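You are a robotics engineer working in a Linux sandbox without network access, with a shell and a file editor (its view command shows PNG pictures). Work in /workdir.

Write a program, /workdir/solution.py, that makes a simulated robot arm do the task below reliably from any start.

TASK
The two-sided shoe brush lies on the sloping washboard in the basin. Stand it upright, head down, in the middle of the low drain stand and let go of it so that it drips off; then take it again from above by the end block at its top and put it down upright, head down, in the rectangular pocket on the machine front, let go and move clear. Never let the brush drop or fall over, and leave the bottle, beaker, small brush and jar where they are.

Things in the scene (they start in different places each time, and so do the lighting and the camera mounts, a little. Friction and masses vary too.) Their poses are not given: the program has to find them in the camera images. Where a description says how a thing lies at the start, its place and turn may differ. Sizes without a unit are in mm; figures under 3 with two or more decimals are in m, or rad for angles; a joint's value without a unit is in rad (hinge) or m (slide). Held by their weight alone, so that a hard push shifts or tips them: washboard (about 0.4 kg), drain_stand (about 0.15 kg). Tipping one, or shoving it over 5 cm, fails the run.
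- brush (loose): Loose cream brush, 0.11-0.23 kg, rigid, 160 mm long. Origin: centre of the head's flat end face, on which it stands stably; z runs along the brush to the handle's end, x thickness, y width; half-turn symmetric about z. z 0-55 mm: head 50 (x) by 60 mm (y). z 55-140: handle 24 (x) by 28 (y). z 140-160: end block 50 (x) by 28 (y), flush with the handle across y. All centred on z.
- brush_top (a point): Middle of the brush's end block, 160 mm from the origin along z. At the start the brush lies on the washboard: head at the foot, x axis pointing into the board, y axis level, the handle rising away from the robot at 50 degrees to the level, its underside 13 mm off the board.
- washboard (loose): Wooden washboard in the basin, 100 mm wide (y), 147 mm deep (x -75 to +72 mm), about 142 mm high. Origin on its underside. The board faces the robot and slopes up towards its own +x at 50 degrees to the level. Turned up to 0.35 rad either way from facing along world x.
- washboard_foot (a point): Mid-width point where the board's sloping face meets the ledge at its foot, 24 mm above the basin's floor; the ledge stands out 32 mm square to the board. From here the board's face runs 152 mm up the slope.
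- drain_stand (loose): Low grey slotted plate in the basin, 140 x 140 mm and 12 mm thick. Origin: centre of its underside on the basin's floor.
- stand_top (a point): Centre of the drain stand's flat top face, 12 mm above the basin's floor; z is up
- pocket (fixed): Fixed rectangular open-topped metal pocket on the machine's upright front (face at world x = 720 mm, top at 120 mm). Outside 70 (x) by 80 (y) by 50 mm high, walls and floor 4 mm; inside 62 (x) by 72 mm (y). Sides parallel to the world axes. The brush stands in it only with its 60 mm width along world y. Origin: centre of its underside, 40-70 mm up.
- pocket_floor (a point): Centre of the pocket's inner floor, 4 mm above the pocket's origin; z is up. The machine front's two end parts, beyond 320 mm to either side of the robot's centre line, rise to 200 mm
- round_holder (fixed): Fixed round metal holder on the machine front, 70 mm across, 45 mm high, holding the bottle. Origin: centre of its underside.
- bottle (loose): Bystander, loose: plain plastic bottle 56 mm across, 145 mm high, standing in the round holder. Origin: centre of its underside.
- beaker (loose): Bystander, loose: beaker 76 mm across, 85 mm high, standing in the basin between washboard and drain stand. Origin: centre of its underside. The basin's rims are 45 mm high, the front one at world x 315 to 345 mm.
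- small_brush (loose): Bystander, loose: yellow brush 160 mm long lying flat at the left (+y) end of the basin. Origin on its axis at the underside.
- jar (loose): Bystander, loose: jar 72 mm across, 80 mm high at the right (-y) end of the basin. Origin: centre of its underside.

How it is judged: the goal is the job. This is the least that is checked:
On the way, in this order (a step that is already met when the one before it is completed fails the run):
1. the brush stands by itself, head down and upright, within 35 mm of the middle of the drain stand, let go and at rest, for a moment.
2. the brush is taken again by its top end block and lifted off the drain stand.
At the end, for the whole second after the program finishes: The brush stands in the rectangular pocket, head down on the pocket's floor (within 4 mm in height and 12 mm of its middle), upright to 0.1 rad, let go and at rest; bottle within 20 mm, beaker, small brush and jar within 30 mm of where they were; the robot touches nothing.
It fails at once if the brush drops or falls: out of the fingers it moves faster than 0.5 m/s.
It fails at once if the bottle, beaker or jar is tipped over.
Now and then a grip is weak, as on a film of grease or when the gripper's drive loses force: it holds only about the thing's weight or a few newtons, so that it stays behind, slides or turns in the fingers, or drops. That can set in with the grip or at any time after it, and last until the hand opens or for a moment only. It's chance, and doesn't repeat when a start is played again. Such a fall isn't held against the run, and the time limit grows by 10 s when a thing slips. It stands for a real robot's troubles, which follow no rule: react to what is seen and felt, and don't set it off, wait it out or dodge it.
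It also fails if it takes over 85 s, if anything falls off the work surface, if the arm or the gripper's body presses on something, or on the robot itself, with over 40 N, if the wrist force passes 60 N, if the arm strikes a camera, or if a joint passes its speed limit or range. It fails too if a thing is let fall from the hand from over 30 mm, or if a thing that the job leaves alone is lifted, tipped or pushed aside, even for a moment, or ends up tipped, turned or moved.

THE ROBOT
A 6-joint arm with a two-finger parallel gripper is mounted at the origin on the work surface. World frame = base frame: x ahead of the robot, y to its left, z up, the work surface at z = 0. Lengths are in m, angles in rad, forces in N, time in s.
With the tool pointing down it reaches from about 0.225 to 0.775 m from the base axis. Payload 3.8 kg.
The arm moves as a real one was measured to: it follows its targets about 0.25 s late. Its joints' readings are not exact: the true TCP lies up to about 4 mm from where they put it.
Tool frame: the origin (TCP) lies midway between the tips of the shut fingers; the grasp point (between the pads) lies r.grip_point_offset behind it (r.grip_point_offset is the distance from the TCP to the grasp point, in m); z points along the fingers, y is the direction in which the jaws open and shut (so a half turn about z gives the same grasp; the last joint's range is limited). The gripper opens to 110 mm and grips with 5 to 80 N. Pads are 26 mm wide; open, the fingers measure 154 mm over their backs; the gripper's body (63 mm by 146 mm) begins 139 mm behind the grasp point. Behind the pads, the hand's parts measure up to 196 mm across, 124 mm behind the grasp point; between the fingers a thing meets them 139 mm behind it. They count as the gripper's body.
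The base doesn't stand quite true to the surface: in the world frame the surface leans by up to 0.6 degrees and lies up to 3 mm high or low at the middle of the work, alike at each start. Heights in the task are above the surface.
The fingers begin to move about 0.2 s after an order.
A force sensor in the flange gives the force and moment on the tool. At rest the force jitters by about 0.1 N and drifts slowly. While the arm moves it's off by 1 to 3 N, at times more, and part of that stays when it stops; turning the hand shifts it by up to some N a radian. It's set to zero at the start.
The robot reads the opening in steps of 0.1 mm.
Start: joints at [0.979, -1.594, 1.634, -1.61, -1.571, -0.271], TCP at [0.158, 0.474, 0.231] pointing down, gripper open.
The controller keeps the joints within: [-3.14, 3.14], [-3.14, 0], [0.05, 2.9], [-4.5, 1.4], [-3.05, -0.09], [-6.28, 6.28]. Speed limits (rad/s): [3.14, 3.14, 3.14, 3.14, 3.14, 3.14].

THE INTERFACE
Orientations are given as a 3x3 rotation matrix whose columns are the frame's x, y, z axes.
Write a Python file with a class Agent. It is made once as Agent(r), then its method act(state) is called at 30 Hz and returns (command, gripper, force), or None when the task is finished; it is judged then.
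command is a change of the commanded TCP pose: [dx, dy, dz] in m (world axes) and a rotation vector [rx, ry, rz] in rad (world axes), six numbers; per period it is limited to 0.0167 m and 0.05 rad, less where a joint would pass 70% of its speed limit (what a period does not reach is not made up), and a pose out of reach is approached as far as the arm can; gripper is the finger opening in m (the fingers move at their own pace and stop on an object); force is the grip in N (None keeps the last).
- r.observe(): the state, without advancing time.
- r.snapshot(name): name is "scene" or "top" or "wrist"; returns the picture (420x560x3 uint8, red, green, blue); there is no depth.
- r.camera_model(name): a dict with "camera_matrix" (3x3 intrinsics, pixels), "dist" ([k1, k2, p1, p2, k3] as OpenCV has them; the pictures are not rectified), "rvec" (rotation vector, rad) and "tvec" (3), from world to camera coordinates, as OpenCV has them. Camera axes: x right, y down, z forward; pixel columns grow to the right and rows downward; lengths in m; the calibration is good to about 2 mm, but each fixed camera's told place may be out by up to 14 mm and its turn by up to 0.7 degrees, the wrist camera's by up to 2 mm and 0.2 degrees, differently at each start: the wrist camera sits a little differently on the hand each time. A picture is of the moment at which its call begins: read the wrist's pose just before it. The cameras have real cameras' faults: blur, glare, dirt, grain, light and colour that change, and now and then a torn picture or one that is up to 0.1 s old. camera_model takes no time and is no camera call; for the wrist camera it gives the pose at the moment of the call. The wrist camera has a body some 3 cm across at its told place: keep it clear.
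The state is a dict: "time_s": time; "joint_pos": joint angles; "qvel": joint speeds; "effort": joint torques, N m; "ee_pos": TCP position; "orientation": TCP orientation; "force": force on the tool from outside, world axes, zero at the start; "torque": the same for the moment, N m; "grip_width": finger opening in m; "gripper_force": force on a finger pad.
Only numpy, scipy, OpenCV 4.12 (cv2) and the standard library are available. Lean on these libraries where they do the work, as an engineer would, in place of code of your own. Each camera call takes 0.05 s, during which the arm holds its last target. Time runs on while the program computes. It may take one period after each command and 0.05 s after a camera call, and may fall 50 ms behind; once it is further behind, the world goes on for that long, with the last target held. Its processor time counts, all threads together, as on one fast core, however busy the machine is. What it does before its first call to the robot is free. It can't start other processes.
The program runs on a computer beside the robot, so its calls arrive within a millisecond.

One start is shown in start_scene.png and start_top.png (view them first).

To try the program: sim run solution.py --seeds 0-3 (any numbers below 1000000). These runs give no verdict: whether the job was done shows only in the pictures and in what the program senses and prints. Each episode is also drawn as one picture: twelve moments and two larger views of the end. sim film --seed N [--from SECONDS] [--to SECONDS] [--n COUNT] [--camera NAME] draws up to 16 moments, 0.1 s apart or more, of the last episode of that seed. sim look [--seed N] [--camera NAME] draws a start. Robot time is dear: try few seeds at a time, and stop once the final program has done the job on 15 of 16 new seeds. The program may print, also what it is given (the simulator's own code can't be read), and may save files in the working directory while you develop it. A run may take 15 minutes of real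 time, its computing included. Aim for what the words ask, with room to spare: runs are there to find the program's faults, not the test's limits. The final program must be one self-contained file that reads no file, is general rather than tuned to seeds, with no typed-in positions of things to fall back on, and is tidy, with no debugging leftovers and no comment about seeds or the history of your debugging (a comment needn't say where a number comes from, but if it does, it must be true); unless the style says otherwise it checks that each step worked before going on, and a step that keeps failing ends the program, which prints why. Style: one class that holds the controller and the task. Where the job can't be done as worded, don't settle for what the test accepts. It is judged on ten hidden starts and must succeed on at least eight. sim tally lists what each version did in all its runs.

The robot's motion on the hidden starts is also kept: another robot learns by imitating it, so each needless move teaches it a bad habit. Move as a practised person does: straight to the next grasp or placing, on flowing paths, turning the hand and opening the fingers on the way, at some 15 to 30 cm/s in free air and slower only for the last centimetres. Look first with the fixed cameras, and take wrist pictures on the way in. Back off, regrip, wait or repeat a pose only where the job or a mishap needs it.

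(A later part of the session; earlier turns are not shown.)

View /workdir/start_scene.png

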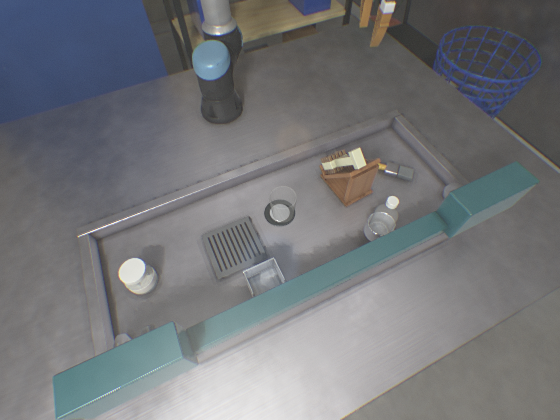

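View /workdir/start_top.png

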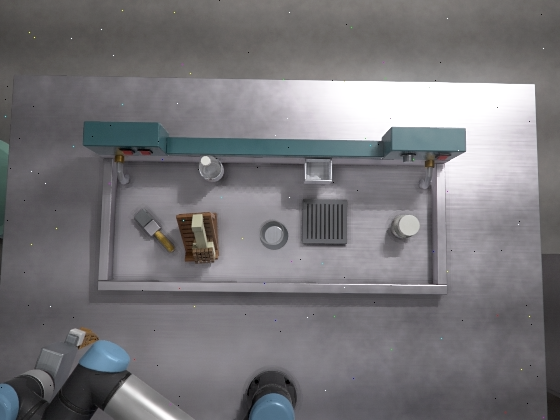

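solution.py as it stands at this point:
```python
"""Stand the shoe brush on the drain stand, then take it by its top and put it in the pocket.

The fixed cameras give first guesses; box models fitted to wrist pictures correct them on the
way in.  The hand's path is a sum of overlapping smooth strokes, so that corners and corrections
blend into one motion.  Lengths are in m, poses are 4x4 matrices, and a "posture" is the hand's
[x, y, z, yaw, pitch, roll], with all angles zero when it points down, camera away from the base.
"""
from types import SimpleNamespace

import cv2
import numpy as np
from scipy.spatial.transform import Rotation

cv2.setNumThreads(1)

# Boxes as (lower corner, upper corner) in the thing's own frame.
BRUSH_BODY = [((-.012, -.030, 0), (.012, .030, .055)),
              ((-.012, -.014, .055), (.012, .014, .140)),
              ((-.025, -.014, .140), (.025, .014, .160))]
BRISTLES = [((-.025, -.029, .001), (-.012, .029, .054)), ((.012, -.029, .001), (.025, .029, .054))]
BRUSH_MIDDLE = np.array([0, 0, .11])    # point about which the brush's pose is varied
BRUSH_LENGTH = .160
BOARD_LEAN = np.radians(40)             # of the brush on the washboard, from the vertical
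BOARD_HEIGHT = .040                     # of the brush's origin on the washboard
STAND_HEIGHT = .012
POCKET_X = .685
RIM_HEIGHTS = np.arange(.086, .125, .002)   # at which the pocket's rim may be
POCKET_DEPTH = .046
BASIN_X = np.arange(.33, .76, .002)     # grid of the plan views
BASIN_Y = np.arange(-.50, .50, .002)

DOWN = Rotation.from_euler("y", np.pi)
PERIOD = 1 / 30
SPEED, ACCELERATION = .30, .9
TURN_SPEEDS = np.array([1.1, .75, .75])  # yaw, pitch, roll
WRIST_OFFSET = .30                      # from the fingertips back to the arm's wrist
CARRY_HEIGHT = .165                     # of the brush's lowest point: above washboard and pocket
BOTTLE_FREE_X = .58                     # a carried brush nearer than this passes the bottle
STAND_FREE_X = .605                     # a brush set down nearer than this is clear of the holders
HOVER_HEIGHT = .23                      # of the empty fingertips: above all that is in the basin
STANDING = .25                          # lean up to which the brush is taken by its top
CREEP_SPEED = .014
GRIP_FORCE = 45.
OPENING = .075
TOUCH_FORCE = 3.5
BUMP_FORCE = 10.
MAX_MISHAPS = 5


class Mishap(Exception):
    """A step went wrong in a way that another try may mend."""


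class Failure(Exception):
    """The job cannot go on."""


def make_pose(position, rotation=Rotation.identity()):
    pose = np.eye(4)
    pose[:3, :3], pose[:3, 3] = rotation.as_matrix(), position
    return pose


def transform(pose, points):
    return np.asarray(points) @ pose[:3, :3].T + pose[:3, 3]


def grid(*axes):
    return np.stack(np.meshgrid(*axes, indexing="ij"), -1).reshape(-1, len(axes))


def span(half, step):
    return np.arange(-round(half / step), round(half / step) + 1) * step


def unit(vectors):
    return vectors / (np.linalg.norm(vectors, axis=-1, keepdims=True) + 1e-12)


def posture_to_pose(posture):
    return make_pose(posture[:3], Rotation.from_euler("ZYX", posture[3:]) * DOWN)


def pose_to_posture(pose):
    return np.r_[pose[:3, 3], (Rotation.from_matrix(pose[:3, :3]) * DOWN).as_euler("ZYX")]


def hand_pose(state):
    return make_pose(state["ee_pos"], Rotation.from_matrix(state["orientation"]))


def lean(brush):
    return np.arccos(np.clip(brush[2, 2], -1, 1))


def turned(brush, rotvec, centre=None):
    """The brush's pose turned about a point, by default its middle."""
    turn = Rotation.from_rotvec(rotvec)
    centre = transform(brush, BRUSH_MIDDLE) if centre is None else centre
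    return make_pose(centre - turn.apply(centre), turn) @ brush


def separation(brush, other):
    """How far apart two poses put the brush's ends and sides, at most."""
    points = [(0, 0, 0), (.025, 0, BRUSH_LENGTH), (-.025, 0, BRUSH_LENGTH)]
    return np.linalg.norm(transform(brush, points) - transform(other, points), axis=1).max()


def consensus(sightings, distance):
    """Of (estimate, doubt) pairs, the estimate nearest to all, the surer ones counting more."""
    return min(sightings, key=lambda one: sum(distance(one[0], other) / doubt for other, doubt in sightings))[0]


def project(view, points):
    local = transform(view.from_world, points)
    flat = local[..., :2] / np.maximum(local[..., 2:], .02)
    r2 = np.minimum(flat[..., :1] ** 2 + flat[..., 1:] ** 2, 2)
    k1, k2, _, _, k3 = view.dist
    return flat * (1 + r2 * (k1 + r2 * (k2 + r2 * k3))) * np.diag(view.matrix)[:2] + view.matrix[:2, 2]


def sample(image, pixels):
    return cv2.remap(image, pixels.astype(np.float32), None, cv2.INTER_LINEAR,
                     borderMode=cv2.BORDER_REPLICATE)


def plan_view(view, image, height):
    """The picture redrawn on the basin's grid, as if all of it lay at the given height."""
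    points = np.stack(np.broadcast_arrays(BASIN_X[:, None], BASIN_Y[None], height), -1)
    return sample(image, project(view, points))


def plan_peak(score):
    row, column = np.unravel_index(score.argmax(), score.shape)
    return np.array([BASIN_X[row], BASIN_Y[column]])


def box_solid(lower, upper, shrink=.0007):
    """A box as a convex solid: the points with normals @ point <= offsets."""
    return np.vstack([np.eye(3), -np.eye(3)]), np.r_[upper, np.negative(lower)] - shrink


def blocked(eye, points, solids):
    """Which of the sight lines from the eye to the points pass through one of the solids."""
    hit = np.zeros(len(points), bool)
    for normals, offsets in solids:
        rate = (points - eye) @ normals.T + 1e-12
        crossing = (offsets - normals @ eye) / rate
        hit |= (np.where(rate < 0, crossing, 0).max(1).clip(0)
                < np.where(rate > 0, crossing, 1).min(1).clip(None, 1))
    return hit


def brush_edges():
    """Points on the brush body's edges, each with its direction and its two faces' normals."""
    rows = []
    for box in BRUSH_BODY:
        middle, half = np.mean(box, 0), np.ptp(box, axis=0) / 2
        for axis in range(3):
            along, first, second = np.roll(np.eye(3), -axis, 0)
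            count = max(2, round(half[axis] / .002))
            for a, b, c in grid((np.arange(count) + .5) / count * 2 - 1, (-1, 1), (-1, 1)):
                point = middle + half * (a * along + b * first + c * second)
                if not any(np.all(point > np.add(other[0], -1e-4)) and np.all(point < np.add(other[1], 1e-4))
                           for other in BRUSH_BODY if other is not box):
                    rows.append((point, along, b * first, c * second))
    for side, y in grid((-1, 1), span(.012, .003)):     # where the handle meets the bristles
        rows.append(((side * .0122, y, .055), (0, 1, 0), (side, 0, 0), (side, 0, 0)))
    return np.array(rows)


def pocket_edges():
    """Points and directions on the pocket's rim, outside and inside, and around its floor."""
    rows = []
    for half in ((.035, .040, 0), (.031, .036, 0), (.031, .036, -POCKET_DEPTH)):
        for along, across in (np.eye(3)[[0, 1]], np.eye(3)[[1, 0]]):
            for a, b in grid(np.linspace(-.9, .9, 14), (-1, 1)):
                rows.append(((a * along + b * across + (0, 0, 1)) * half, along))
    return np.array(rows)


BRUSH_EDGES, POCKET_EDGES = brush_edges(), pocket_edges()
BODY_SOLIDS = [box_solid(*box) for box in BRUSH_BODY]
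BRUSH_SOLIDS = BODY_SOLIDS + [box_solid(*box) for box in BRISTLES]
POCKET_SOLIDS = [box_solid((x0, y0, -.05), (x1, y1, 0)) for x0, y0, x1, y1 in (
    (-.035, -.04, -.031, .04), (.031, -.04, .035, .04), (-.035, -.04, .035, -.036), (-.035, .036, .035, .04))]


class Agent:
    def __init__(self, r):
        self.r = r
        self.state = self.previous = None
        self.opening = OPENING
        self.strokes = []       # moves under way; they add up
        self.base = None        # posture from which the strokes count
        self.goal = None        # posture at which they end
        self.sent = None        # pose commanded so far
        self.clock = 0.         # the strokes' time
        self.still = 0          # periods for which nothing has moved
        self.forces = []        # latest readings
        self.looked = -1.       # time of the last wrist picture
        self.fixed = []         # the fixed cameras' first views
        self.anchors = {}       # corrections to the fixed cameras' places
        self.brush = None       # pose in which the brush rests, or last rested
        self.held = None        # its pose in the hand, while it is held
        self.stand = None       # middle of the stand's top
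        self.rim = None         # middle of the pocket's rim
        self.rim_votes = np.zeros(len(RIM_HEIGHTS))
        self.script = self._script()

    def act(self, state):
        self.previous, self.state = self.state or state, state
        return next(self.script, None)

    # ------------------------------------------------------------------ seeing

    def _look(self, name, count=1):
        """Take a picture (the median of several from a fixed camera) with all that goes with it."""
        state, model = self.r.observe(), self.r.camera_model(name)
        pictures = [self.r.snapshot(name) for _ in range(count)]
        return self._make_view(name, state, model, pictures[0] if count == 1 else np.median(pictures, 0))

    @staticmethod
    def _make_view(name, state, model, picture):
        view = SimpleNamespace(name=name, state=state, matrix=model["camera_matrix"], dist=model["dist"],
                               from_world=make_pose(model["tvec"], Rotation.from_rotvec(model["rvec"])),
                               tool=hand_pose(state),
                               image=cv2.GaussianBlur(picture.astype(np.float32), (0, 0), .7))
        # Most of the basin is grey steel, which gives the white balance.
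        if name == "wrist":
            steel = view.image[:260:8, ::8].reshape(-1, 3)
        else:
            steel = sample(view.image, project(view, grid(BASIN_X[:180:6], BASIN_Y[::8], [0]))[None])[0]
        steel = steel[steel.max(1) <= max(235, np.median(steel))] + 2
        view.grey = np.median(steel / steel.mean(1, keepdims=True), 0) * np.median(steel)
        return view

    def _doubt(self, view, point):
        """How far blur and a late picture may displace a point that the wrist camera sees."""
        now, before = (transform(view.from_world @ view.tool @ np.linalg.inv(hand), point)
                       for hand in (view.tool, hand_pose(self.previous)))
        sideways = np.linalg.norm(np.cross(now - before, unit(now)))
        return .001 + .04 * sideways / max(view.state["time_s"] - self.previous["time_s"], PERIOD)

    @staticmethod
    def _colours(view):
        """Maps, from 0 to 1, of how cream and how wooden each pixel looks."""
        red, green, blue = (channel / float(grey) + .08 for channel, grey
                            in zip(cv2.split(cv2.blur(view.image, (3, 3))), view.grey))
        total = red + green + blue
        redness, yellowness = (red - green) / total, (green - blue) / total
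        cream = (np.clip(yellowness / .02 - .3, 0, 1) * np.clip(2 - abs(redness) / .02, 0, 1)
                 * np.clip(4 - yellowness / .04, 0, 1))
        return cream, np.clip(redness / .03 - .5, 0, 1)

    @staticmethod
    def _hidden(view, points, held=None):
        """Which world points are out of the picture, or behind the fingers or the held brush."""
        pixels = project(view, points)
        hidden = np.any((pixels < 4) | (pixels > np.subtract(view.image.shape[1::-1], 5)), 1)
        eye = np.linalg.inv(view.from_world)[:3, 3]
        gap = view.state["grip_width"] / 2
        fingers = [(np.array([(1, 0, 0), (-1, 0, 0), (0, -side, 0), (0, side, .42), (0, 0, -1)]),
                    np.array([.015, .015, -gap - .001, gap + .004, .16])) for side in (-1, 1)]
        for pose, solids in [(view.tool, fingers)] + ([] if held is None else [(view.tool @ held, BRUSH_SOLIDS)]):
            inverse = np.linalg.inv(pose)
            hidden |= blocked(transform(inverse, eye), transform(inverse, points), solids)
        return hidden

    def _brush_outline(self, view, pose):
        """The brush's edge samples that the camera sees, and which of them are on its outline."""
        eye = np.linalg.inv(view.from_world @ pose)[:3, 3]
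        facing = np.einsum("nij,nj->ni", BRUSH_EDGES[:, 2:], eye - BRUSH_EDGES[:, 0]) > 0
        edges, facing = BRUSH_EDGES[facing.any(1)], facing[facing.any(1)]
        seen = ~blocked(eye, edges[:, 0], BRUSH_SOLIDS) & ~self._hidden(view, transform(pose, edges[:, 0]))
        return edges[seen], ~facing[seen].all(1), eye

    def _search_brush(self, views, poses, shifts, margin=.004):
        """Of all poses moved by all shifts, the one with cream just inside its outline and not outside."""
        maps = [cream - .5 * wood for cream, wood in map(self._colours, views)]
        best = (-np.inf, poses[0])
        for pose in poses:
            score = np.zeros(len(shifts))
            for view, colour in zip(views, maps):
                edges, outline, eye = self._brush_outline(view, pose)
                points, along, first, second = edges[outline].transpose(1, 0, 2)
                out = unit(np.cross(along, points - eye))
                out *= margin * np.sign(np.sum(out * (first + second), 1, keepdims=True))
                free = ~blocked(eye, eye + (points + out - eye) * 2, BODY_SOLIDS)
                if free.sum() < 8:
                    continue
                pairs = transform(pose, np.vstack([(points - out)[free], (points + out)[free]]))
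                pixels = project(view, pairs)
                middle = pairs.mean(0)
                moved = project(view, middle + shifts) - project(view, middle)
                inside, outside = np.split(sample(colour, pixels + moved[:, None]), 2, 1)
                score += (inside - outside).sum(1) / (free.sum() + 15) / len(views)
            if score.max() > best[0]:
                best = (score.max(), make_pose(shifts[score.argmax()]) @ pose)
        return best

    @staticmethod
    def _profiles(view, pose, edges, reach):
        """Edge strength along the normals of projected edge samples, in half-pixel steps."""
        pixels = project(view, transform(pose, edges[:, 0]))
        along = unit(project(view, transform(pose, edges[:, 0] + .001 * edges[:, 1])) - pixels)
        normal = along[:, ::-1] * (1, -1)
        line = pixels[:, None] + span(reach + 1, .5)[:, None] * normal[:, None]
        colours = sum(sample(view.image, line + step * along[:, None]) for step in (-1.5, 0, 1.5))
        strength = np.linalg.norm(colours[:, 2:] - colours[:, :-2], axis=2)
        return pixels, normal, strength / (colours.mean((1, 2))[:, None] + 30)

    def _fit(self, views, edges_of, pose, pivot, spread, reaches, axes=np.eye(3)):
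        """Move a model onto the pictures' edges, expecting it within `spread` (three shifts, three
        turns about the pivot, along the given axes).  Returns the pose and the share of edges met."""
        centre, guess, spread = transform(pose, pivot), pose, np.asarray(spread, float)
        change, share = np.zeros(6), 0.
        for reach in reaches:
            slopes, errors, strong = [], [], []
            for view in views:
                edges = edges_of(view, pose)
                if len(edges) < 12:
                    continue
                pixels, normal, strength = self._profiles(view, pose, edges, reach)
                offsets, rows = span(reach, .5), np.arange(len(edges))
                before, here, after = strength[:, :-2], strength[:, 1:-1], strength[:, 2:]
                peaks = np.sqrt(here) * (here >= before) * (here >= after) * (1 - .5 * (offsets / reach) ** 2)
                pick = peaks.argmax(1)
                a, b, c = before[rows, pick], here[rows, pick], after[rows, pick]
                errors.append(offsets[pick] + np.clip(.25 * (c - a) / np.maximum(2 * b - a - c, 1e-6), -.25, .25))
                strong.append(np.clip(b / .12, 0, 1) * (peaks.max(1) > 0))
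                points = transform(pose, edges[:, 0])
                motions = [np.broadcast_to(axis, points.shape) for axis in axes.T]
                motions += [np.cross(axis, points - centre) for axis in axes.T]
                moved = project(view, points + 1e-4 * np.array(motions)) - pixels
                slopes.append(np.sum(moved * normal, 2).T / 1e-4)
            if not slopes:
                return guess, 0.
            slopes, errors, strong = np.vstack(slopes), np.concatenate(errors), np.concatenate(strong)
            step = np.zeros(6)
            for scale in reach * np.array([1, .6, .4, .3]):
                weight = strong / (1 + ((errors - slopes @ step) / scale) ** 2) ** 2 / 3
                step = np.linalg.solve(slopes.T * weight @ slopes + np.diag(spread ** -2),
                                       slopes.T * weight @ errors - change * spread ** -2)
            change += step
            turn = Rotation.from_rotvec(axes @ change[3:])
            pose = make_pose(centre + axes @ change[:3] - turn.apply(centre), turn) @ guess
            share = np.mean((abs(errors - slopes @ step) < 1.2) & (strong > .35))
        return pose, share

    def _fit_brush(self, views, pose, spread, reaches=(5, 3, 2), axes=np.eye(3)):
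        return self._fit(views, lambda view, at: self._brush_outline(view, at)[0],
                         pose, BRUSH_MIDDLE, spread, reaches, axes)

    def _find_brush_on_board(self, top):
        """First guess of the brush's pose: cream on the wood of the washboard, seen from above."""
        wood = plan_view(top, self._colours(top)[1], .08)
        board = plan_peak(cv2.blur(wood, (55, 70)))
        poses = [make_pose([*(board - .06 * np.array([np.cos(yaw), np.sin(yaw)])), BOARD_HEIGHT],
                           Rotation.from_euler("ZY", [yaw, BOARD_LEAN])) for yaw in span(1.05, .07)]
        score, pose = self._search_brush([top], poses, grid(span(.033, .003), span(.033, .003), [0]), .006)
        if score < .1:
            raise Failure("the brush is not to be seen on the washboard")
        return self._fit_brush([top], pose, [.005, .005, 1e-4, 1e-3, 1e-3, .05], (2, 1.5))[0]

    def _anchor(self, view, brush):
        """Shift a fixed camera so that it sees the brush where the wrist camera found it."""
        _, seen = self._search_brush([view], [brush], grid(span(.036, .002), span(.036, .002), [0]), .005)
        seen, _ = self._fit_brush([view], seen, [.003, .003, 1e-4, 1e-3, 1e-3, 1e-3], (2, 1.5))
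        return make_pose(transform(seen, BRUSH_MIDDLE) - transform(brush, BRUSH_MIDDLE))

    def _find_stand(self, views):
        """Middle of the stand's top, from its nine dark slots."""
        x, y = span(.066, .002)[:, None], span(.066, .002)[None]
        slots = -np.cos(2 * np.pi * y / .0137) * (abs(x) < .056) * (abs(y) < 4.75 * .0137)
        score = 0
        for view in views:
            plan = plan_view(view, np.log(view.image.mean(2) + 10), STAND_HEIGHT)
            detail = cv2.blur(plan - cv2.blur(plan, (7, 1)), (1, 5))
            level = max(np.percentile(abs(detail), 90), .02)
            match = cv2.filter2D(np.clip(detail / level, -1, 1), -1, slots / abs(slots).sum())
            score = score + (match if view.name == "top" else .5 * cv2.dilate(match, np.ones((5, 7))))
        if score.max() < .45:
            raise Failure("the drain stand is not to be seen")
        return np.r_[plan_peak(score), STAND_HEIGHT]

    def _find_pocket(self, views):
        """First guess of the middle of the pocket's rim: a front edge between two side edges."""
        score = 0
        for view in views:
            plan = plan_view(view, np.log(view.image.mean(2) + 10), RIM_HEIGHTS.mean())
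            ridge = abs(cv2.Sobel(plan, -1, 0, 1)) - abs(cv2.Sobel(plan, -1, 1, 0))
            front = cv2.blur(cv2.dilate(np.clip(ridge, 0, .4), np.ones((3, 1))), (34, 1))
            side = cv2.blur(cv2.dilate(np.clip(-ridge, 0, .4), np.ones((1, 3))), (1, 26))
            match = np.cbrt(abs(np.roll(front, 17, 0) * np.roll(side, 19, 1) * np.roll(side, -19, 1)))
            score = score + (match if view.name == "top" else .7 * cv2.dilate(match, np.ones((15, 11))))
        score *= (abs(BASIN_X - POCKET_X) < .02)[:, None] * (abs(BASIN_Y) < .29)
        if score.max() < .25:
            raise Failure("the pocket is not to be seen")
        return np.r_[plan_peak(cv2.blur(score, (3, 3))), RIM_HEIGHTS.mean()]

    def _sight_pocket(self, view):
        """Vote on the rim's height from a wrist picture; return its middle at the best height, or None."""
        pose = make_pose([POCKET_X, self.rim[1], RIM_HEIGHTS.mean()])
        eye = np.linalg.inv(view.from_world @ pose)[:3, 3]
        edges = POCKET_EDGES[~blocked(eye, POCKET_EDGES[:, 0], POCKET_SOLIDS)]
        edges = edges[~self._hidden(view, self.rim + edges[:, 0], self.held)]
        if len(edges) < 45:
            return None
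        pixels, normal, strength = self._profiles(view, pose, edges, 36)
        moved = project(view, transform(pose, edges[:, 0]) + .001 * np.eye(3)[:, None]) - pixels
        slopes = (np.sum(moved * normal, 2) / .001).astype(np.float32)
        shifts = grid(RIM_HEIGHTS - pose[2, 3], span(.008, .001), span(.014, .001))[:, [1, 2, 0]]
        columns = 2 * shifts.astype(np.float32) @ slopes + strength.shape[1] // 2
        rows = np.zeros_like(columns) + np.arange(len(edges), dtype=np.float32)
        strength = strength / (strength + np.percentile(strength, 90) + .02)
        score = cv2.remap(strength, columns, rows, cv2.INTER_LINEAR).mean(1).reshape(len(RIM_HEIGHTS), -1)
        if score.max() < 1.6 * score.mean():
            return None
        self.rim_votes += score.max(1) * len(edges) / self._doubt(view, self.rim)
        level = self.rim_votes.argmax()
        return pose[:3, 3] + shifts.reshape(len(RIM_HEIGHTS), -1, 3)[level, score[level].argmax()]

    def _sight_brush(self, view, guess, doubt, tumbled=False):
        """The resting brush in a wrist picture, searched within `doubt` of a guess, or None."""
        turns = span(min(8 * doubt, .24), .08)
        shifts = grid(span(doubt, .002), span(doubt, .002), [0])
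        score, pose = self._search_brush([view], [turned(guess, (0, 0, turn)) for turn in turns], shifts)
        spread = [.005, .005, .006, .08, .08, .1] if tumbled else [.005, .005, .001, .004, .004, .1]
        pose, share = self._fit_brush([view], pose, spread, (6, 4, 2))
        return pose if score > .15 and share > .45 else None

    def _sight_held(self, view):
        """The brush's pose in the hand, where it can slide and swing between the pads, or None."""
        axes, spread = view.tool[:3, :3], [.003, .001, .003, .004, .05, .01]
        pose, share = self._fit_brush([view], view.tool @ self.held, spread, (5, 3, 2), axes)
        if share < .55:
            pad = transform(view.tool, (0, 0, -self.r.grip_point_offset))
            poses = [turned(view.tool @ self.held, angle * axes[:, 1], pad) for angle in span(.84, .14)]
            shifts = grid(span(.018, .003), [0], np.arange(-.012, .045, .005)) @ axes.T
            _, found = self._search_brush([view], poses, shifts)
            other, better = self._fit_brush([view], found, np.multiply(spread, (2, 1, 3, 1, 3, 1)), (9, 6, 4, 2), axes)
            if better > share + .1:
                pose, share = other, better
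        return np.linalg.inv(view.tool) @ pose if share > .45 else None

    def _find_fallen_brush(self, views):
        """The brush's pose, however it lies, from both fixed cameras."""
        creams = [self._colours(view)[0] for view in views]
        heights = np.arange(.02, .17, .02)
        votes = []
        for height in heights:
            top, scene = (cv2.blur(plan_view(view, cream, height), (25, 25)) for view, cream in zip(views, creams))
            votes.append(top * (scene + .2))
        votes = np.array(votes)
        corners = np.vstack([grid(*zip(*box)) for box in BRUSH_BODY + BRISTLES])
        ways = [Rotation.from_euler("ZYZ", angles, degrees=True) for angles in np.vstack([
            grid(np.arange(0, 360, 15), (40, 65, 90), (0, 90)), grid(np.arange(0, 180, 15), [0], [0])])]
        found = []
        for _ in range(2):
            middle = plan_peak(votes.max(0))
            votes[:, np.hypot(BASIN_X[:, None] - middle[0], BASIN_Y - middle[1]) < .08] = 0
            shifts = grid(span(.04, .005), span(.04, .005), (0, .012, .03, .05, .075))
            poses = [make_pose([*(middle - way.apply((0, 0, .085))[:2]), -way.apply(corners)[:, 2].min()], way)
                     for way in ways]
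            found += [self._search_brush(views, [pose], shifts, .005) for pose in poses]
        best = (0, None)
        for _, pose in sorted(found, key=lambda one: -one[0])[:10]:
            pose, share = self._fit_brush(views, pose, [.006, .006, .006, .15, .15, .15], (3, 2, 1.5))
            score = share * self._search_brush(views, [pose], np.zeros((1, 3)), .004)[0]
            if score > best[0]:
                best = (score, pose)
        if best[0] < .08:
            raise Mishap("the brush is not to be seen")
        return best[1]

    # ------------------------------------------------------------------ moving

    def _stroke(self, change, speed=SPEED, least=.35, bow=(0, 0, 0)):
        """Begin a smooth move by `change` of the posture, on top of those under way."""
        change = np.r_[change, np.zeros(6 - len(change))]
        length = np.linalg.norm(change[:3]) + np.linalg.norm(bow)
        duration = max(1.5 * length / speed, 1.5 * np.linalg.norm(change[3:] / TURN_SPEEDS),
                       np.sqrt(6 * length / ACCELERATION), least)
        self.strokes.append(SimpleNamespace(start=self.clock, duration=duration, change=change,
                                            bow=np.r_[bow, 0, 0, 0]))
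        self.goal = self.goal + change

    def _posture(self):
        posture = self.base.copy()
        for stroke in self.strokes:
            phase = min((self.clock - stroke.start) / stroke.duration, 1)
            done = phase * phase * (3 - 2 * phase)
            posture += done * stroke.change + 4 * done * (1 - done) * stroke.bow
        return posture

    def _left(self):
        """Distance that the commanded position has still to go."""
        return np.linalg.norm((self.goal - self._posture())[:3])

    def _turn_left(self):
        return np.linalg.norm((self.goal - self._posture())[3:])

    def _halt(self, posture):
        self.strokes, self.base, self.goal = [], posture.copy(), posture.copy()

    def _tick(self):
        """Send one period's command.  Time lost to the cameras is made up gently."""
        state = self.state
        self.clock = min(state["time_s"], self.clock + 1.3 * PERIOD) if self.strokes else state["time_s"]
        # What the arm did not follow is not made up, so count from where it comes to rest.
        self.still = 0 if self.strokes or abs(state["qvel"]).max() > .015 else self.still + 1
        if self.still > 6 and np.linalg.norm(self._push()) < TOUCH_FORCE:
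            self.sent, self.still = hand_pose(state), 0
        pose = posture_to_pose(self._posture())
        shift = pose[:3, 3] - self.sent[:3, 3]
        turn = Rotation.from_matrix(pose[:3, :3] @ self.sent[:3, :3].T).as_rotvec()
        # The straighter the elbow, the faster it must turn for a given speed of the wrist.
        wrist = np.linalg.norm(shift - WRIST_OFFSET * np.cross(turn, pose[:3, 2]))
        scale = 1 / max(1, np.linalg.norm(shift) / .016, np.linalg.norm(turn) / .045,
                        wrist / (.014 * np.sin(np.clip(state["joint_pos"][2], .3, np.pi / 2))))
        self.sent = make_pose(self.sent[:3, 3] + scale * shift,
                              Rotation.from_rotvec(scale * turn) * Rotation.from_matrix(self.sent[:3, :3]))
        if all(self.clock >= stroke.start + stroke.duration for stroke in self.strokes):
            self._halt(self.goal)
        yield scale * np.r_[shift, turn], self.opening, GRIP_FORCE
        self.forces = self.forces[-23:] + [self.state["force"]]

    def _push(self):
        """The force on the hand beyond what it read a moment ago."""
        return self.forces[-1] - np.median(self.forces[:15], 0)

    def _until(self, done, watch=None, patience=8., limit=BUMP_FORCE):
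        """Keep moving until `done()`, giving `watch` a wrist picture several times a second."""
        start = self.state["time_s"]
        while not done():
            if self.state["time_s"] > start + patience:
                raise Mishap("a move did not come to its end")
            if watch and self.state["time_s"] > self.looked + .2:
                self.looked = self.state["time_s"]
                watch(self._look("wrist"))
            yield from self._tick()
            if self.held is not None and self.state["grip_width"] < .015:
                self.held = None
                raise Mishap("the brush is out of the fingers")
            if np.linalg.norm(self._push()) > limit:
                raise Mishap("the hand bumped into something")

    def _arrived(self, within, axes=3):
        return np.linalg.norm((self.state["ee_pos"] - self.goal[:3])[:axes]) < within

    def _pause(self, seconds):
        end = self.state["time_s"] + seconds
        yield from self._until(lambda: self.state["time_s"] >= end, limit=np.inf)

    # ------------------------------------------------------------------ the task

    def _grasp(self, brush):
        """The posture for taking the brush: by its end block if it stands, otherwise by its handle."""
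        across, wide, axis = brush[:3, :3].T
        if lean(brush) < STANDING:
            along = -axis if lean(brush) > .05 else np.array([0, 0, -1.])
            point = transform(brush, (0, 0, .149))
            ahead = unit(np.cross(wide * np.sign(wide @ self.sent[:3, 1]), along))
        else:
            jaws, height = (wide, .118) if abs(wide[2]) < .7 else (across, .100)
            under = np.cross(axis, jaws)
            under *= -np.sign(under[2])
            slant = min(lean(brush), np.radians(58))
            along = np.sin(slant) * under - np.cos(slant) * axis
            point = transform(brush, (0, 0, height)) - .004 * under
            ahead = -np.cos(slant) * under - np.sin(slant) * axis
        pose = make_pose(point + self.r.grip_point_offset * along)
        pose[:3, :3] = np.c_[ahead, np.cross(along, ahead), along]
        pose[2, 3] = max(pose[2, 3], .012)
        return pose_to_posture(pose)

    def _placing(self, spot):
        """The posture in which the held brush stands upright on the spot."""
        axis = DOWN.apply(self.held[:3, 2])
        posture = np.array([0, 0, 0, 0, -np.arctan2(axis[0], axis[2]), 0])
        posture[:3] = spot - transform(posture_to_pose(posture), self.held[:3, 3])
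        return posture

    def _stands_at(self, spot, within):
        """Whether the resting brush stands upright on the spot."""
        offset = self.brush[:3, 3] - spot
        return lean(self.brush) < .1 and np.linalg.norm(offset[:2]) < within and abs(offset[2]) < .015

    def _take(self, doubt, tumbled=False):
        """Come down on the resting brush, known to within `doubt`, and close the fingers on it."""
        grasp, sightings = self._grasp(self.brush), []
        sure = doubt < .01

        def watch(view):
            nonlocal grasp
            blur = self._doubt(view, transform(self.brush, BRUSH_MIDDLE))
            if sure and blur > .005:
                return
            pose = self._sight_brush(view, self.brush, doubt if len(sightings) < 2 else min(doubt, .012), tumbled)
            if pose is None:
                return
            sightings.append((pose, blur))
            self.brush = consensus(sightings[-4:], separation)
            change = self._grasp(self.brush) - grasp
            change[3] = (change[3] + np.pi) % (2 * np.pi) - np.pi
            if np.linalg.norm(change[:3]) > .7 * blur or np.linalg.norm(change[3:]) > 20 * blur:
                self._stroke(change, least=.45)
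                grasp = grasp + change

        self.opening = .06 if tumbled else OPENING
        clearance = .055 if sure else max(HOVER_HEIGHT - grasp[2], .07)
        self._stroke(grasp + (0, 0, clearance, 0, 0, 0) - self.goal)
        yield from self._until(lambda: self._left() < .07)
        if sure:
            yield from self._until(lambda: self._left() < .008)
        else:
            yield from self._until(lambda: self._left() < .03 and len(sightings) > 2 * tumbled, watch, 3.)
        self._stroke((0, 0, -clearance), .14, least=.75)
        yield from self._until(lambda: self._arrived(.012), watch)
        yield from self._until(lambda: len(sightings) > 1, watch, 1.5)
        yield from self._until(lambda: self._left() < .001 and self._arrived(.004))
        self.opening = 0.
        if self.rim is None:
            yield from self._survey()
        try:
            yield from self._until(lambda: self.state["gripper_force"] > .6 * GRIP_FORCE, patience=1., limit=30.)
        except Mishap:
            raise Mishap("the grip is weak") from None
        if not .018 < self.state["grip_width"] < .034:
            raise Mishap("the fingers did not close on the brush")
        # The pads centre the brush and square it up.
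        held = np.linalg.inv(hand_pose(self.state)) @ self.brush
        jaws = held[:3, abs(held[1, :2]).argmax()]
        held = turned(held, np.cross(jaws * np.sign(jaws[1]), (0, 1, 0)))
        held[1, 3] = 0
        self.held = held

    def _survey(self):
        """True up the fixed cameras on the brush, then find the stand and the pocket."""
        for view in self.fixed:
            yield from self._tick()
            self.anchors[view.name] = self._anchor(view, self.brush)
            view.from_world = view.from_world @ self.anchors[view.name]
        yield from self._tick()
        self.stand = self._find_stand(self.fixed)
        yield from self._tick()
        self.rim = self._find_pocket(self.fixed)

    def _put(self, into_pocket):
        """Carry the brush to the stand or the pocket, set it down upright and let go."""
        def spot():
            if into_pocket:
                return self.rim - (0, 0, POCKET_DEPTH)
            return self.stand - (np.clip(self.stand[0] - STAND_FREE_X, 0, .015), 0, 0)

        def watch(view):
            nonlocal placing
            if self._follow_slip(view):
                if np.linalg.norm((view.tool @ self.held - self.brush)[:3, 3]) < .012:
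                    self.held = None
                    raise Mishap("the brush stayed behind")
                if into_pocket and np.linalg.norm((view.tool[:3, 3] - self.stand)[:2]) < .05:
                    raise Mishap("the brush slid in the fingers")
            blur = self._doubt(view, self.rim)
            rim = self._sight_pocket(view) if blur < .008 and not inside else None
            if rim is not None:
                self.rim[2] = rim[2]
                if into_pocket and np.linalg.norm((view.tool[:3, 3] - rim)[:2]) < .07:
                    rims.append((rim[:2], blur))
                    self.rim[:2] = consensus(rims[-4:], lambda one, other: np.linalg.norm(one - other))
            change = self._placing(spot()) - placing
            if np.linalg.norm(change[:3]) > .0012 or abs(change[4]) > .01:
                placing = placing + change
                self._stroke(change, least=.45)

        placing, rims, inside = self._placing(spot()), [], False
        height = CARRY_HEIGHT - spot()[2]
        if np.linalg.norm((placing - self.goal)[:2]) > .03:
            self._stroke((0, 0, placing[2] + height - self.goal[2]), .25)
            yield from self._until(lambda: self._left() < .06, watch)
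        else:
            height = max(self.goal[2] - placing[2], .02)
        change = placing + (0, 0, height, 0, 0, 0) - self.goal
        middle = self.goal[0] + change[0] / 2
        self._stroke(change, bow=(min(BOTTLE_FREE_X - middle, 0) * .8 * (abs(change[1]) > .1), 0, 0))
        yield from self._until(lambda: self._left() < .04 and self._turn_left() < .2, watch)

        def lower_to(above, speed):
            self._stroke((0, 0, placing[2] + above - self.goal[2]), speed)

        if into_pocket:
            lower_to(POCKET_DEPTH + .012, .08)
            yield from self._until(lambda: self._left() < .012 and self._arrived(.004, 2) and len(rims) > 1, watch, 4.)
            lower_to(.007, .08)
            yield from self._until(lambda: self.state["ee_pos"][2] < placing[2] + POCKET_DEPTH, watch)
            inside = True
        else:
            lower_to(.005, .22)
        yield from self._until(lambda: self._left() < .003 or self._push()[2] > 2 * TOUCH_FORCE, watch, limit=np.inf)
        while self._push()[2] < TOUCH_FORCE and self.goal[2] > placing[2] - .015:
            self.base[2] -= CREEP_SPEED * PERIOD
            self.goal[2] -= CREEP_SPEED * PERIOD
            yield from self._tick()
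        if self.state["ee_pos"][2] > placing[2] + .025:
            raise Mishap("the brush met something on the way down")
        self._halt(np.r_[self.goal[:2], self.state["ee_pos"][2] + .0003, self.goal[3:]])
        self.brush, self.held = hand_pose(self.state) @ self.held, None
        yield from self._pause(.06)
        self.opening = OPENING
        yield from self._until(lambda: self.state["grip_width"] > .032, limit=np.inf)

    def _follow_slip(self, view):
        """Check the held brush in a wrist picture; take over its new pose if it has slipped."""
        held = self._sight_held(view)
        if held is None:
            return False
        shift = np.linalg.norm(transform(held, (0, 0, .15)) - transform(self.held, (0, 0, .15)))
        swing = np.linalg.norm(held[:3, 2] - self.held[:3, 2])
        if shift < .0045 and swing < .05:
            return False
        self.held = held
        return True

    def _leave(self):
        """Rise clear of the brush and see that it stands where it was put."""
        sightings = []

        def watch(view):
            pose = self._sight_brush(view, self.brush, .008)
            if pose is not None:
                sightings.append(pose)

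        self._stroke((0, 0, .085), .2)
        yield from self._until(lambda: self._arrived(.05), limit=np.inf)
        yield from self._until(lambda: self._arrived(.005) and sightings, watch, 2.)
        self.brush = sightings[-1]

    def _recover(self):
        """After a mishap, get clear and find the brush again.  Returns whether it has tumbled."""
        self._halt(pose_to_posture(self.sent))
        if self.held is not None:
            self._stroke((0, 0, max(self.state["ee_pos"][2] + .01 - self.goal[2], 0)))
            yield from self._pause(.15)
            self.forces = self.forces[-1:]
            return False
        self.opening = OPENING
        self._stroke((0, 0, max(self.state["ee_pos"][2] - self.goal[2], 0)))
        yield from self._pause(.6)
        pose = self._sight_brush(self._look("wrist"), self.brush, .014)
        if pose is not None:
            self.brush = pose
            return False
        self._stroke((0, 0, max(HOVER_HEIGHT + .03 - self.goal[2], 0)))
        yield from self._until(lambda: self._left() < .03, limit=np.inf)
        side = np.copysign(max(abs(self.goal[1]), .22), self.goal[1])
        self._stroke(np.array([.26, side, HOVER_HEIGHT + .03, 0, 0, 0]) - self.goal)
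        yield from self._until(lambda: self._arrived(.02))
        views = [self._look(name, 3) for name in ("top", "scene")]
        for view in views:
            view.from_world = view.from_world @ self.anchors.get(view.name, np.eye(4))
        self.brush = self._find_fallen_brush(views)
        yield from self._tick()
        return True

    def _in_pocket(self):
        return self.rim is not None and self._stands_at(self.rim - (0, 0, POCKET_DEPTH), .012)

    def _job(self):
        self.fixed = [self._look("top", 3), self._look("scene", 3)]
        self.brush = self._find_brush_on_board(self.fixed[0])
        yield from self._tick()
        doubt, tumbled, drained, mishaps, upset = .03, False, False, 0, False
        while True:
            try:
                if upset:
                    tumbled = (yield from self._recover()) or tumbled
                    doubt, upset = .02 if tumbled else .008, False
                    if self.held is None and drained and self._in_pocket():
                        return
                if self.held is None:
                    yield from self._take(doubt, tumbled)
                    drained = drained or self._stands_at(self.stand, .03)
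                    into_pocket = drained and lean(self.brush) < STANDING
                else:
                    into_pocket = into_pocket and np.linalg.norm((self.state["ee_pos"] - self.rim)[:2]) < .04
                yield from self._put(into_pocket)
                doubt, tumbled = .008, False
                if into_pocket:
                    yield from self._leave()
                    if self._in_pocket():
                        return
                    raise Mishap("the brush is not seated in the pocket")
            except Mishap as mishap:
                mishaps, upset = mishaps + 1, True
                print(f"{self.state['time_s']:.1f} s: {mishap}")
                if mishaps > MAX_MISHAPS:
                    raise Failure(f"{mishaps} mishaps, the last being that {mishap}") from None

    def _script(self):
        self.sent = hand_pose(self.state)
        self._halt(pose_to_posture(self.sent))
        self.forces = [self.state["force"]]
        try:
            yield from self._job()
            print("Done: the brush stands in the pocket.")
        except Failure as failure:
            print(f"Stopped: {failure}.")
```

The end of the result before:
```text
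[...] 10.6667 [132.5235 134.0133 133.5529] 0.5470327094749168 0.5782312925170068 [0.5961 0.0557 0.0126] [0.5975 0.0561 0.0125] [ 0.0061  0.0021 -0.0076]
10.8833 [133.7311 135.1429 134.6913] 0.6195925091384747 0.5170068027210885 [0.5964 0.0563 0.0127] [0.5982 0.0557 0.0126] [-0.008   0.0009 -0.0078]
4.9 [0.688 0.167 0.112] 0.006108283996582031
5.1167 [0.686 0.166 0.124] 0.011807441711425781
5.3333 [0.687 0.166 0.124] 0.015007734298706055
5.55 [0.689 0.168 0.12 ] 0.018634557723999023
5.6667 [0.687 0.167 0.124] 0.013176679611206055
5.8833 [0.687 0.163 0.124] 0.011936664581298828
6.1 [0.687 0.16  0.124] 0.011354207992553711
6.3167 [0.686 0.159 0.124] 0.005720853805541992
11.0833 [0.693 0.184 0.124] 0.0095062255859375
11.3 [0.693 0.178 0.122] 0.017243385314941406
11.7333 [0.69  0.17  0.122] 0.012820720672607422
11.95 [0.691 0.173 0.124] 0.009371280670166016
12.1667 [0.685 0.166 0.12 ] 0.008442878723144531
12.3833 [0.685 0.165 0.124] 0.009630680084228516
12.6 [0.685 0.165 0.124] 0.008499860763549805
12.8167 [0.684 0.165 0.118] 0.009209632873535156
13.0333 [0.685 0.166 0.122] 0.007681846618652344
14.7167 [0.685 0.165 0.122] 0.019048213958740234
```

```bash
cd /workdir; sed -i 's/np.arange(.086, .125, .002)/np.arange(.084, .129, .002)/; s/score > .15 and share > .45/score > .15 and share > .35/' solution.py; cat solution.py devtail.py > dev.py; sim run dev.py --seeds 4-7
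```

```text
seed 4: ran (18.48 s)
  peaks (forces smoothed over 0.04 s; joint_speed as a share of its limit): {'wrist_N': 10.45, 'joint_speed': 0.44}
  printed:
    Done: the brush stands in the pocket.
    403_406 [(0.3, 'take'), (5.5, 'put'), (9.3, 'take'), (11.8, 'put')] stand [0.598 0.06  0.012] rim [ 0.685 -0.179  0.102]
seed 5: stopped at 6.73 s: the force at the wrist passed 60 N (6.73 s, 0.07 s of it while the program computed)
  peaks (forces smoothed over 0.04 s; joint_speed as a share of its limit): {'wrist_N': 60.76, 'joint_speed': 0.31}
  printed:
    6.7 s: the brush met something on the way down
seed 6: ran (20.77 s, 0.09 s of it while the program computed)
  peaks (forces smoothed over 0.04 s; joint_speed as a share of its limit): {'wrist_N': 10.27, 'joint_speed': 0.44}
  printed:
    Done: the brush stands in the pocket.
    902_767 [(0.4, 'take'), (5.7, 'put'), (10.5, 'take'), (13.0, 'put')] stand [0.592 0.28  0.012] rim [ 0.688 -0.091  0.118]
seed 7: ran (17.77 s, 0.07 s of it while the program computed)
  peaks (forces smoothed over 0.04 s; joint_speed as a share of its limit): {'wrist_N': 11.11, 'joint_speed': 0.39}
  printed:
    Done: the brush stands in the pocket.
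    803_482 [(0.4, 'take'), (3.9, 'put'), (8.3, 'take'), (10.8, 'put')] stand [ 0.56  -0.1    0.012] rim [0.685 0.135 0.11 ]
seed 4 drawn, picture: /workdir/pics/film_21_4.png
seed 5 drawn, picture: /workdir/pics/film_21_5.png
seed 6 drawn, picture: /workdir/pics/film_21_6.png
seed 7 drawn, picture: /workdir/pics/film_21_7.png
4 run
```

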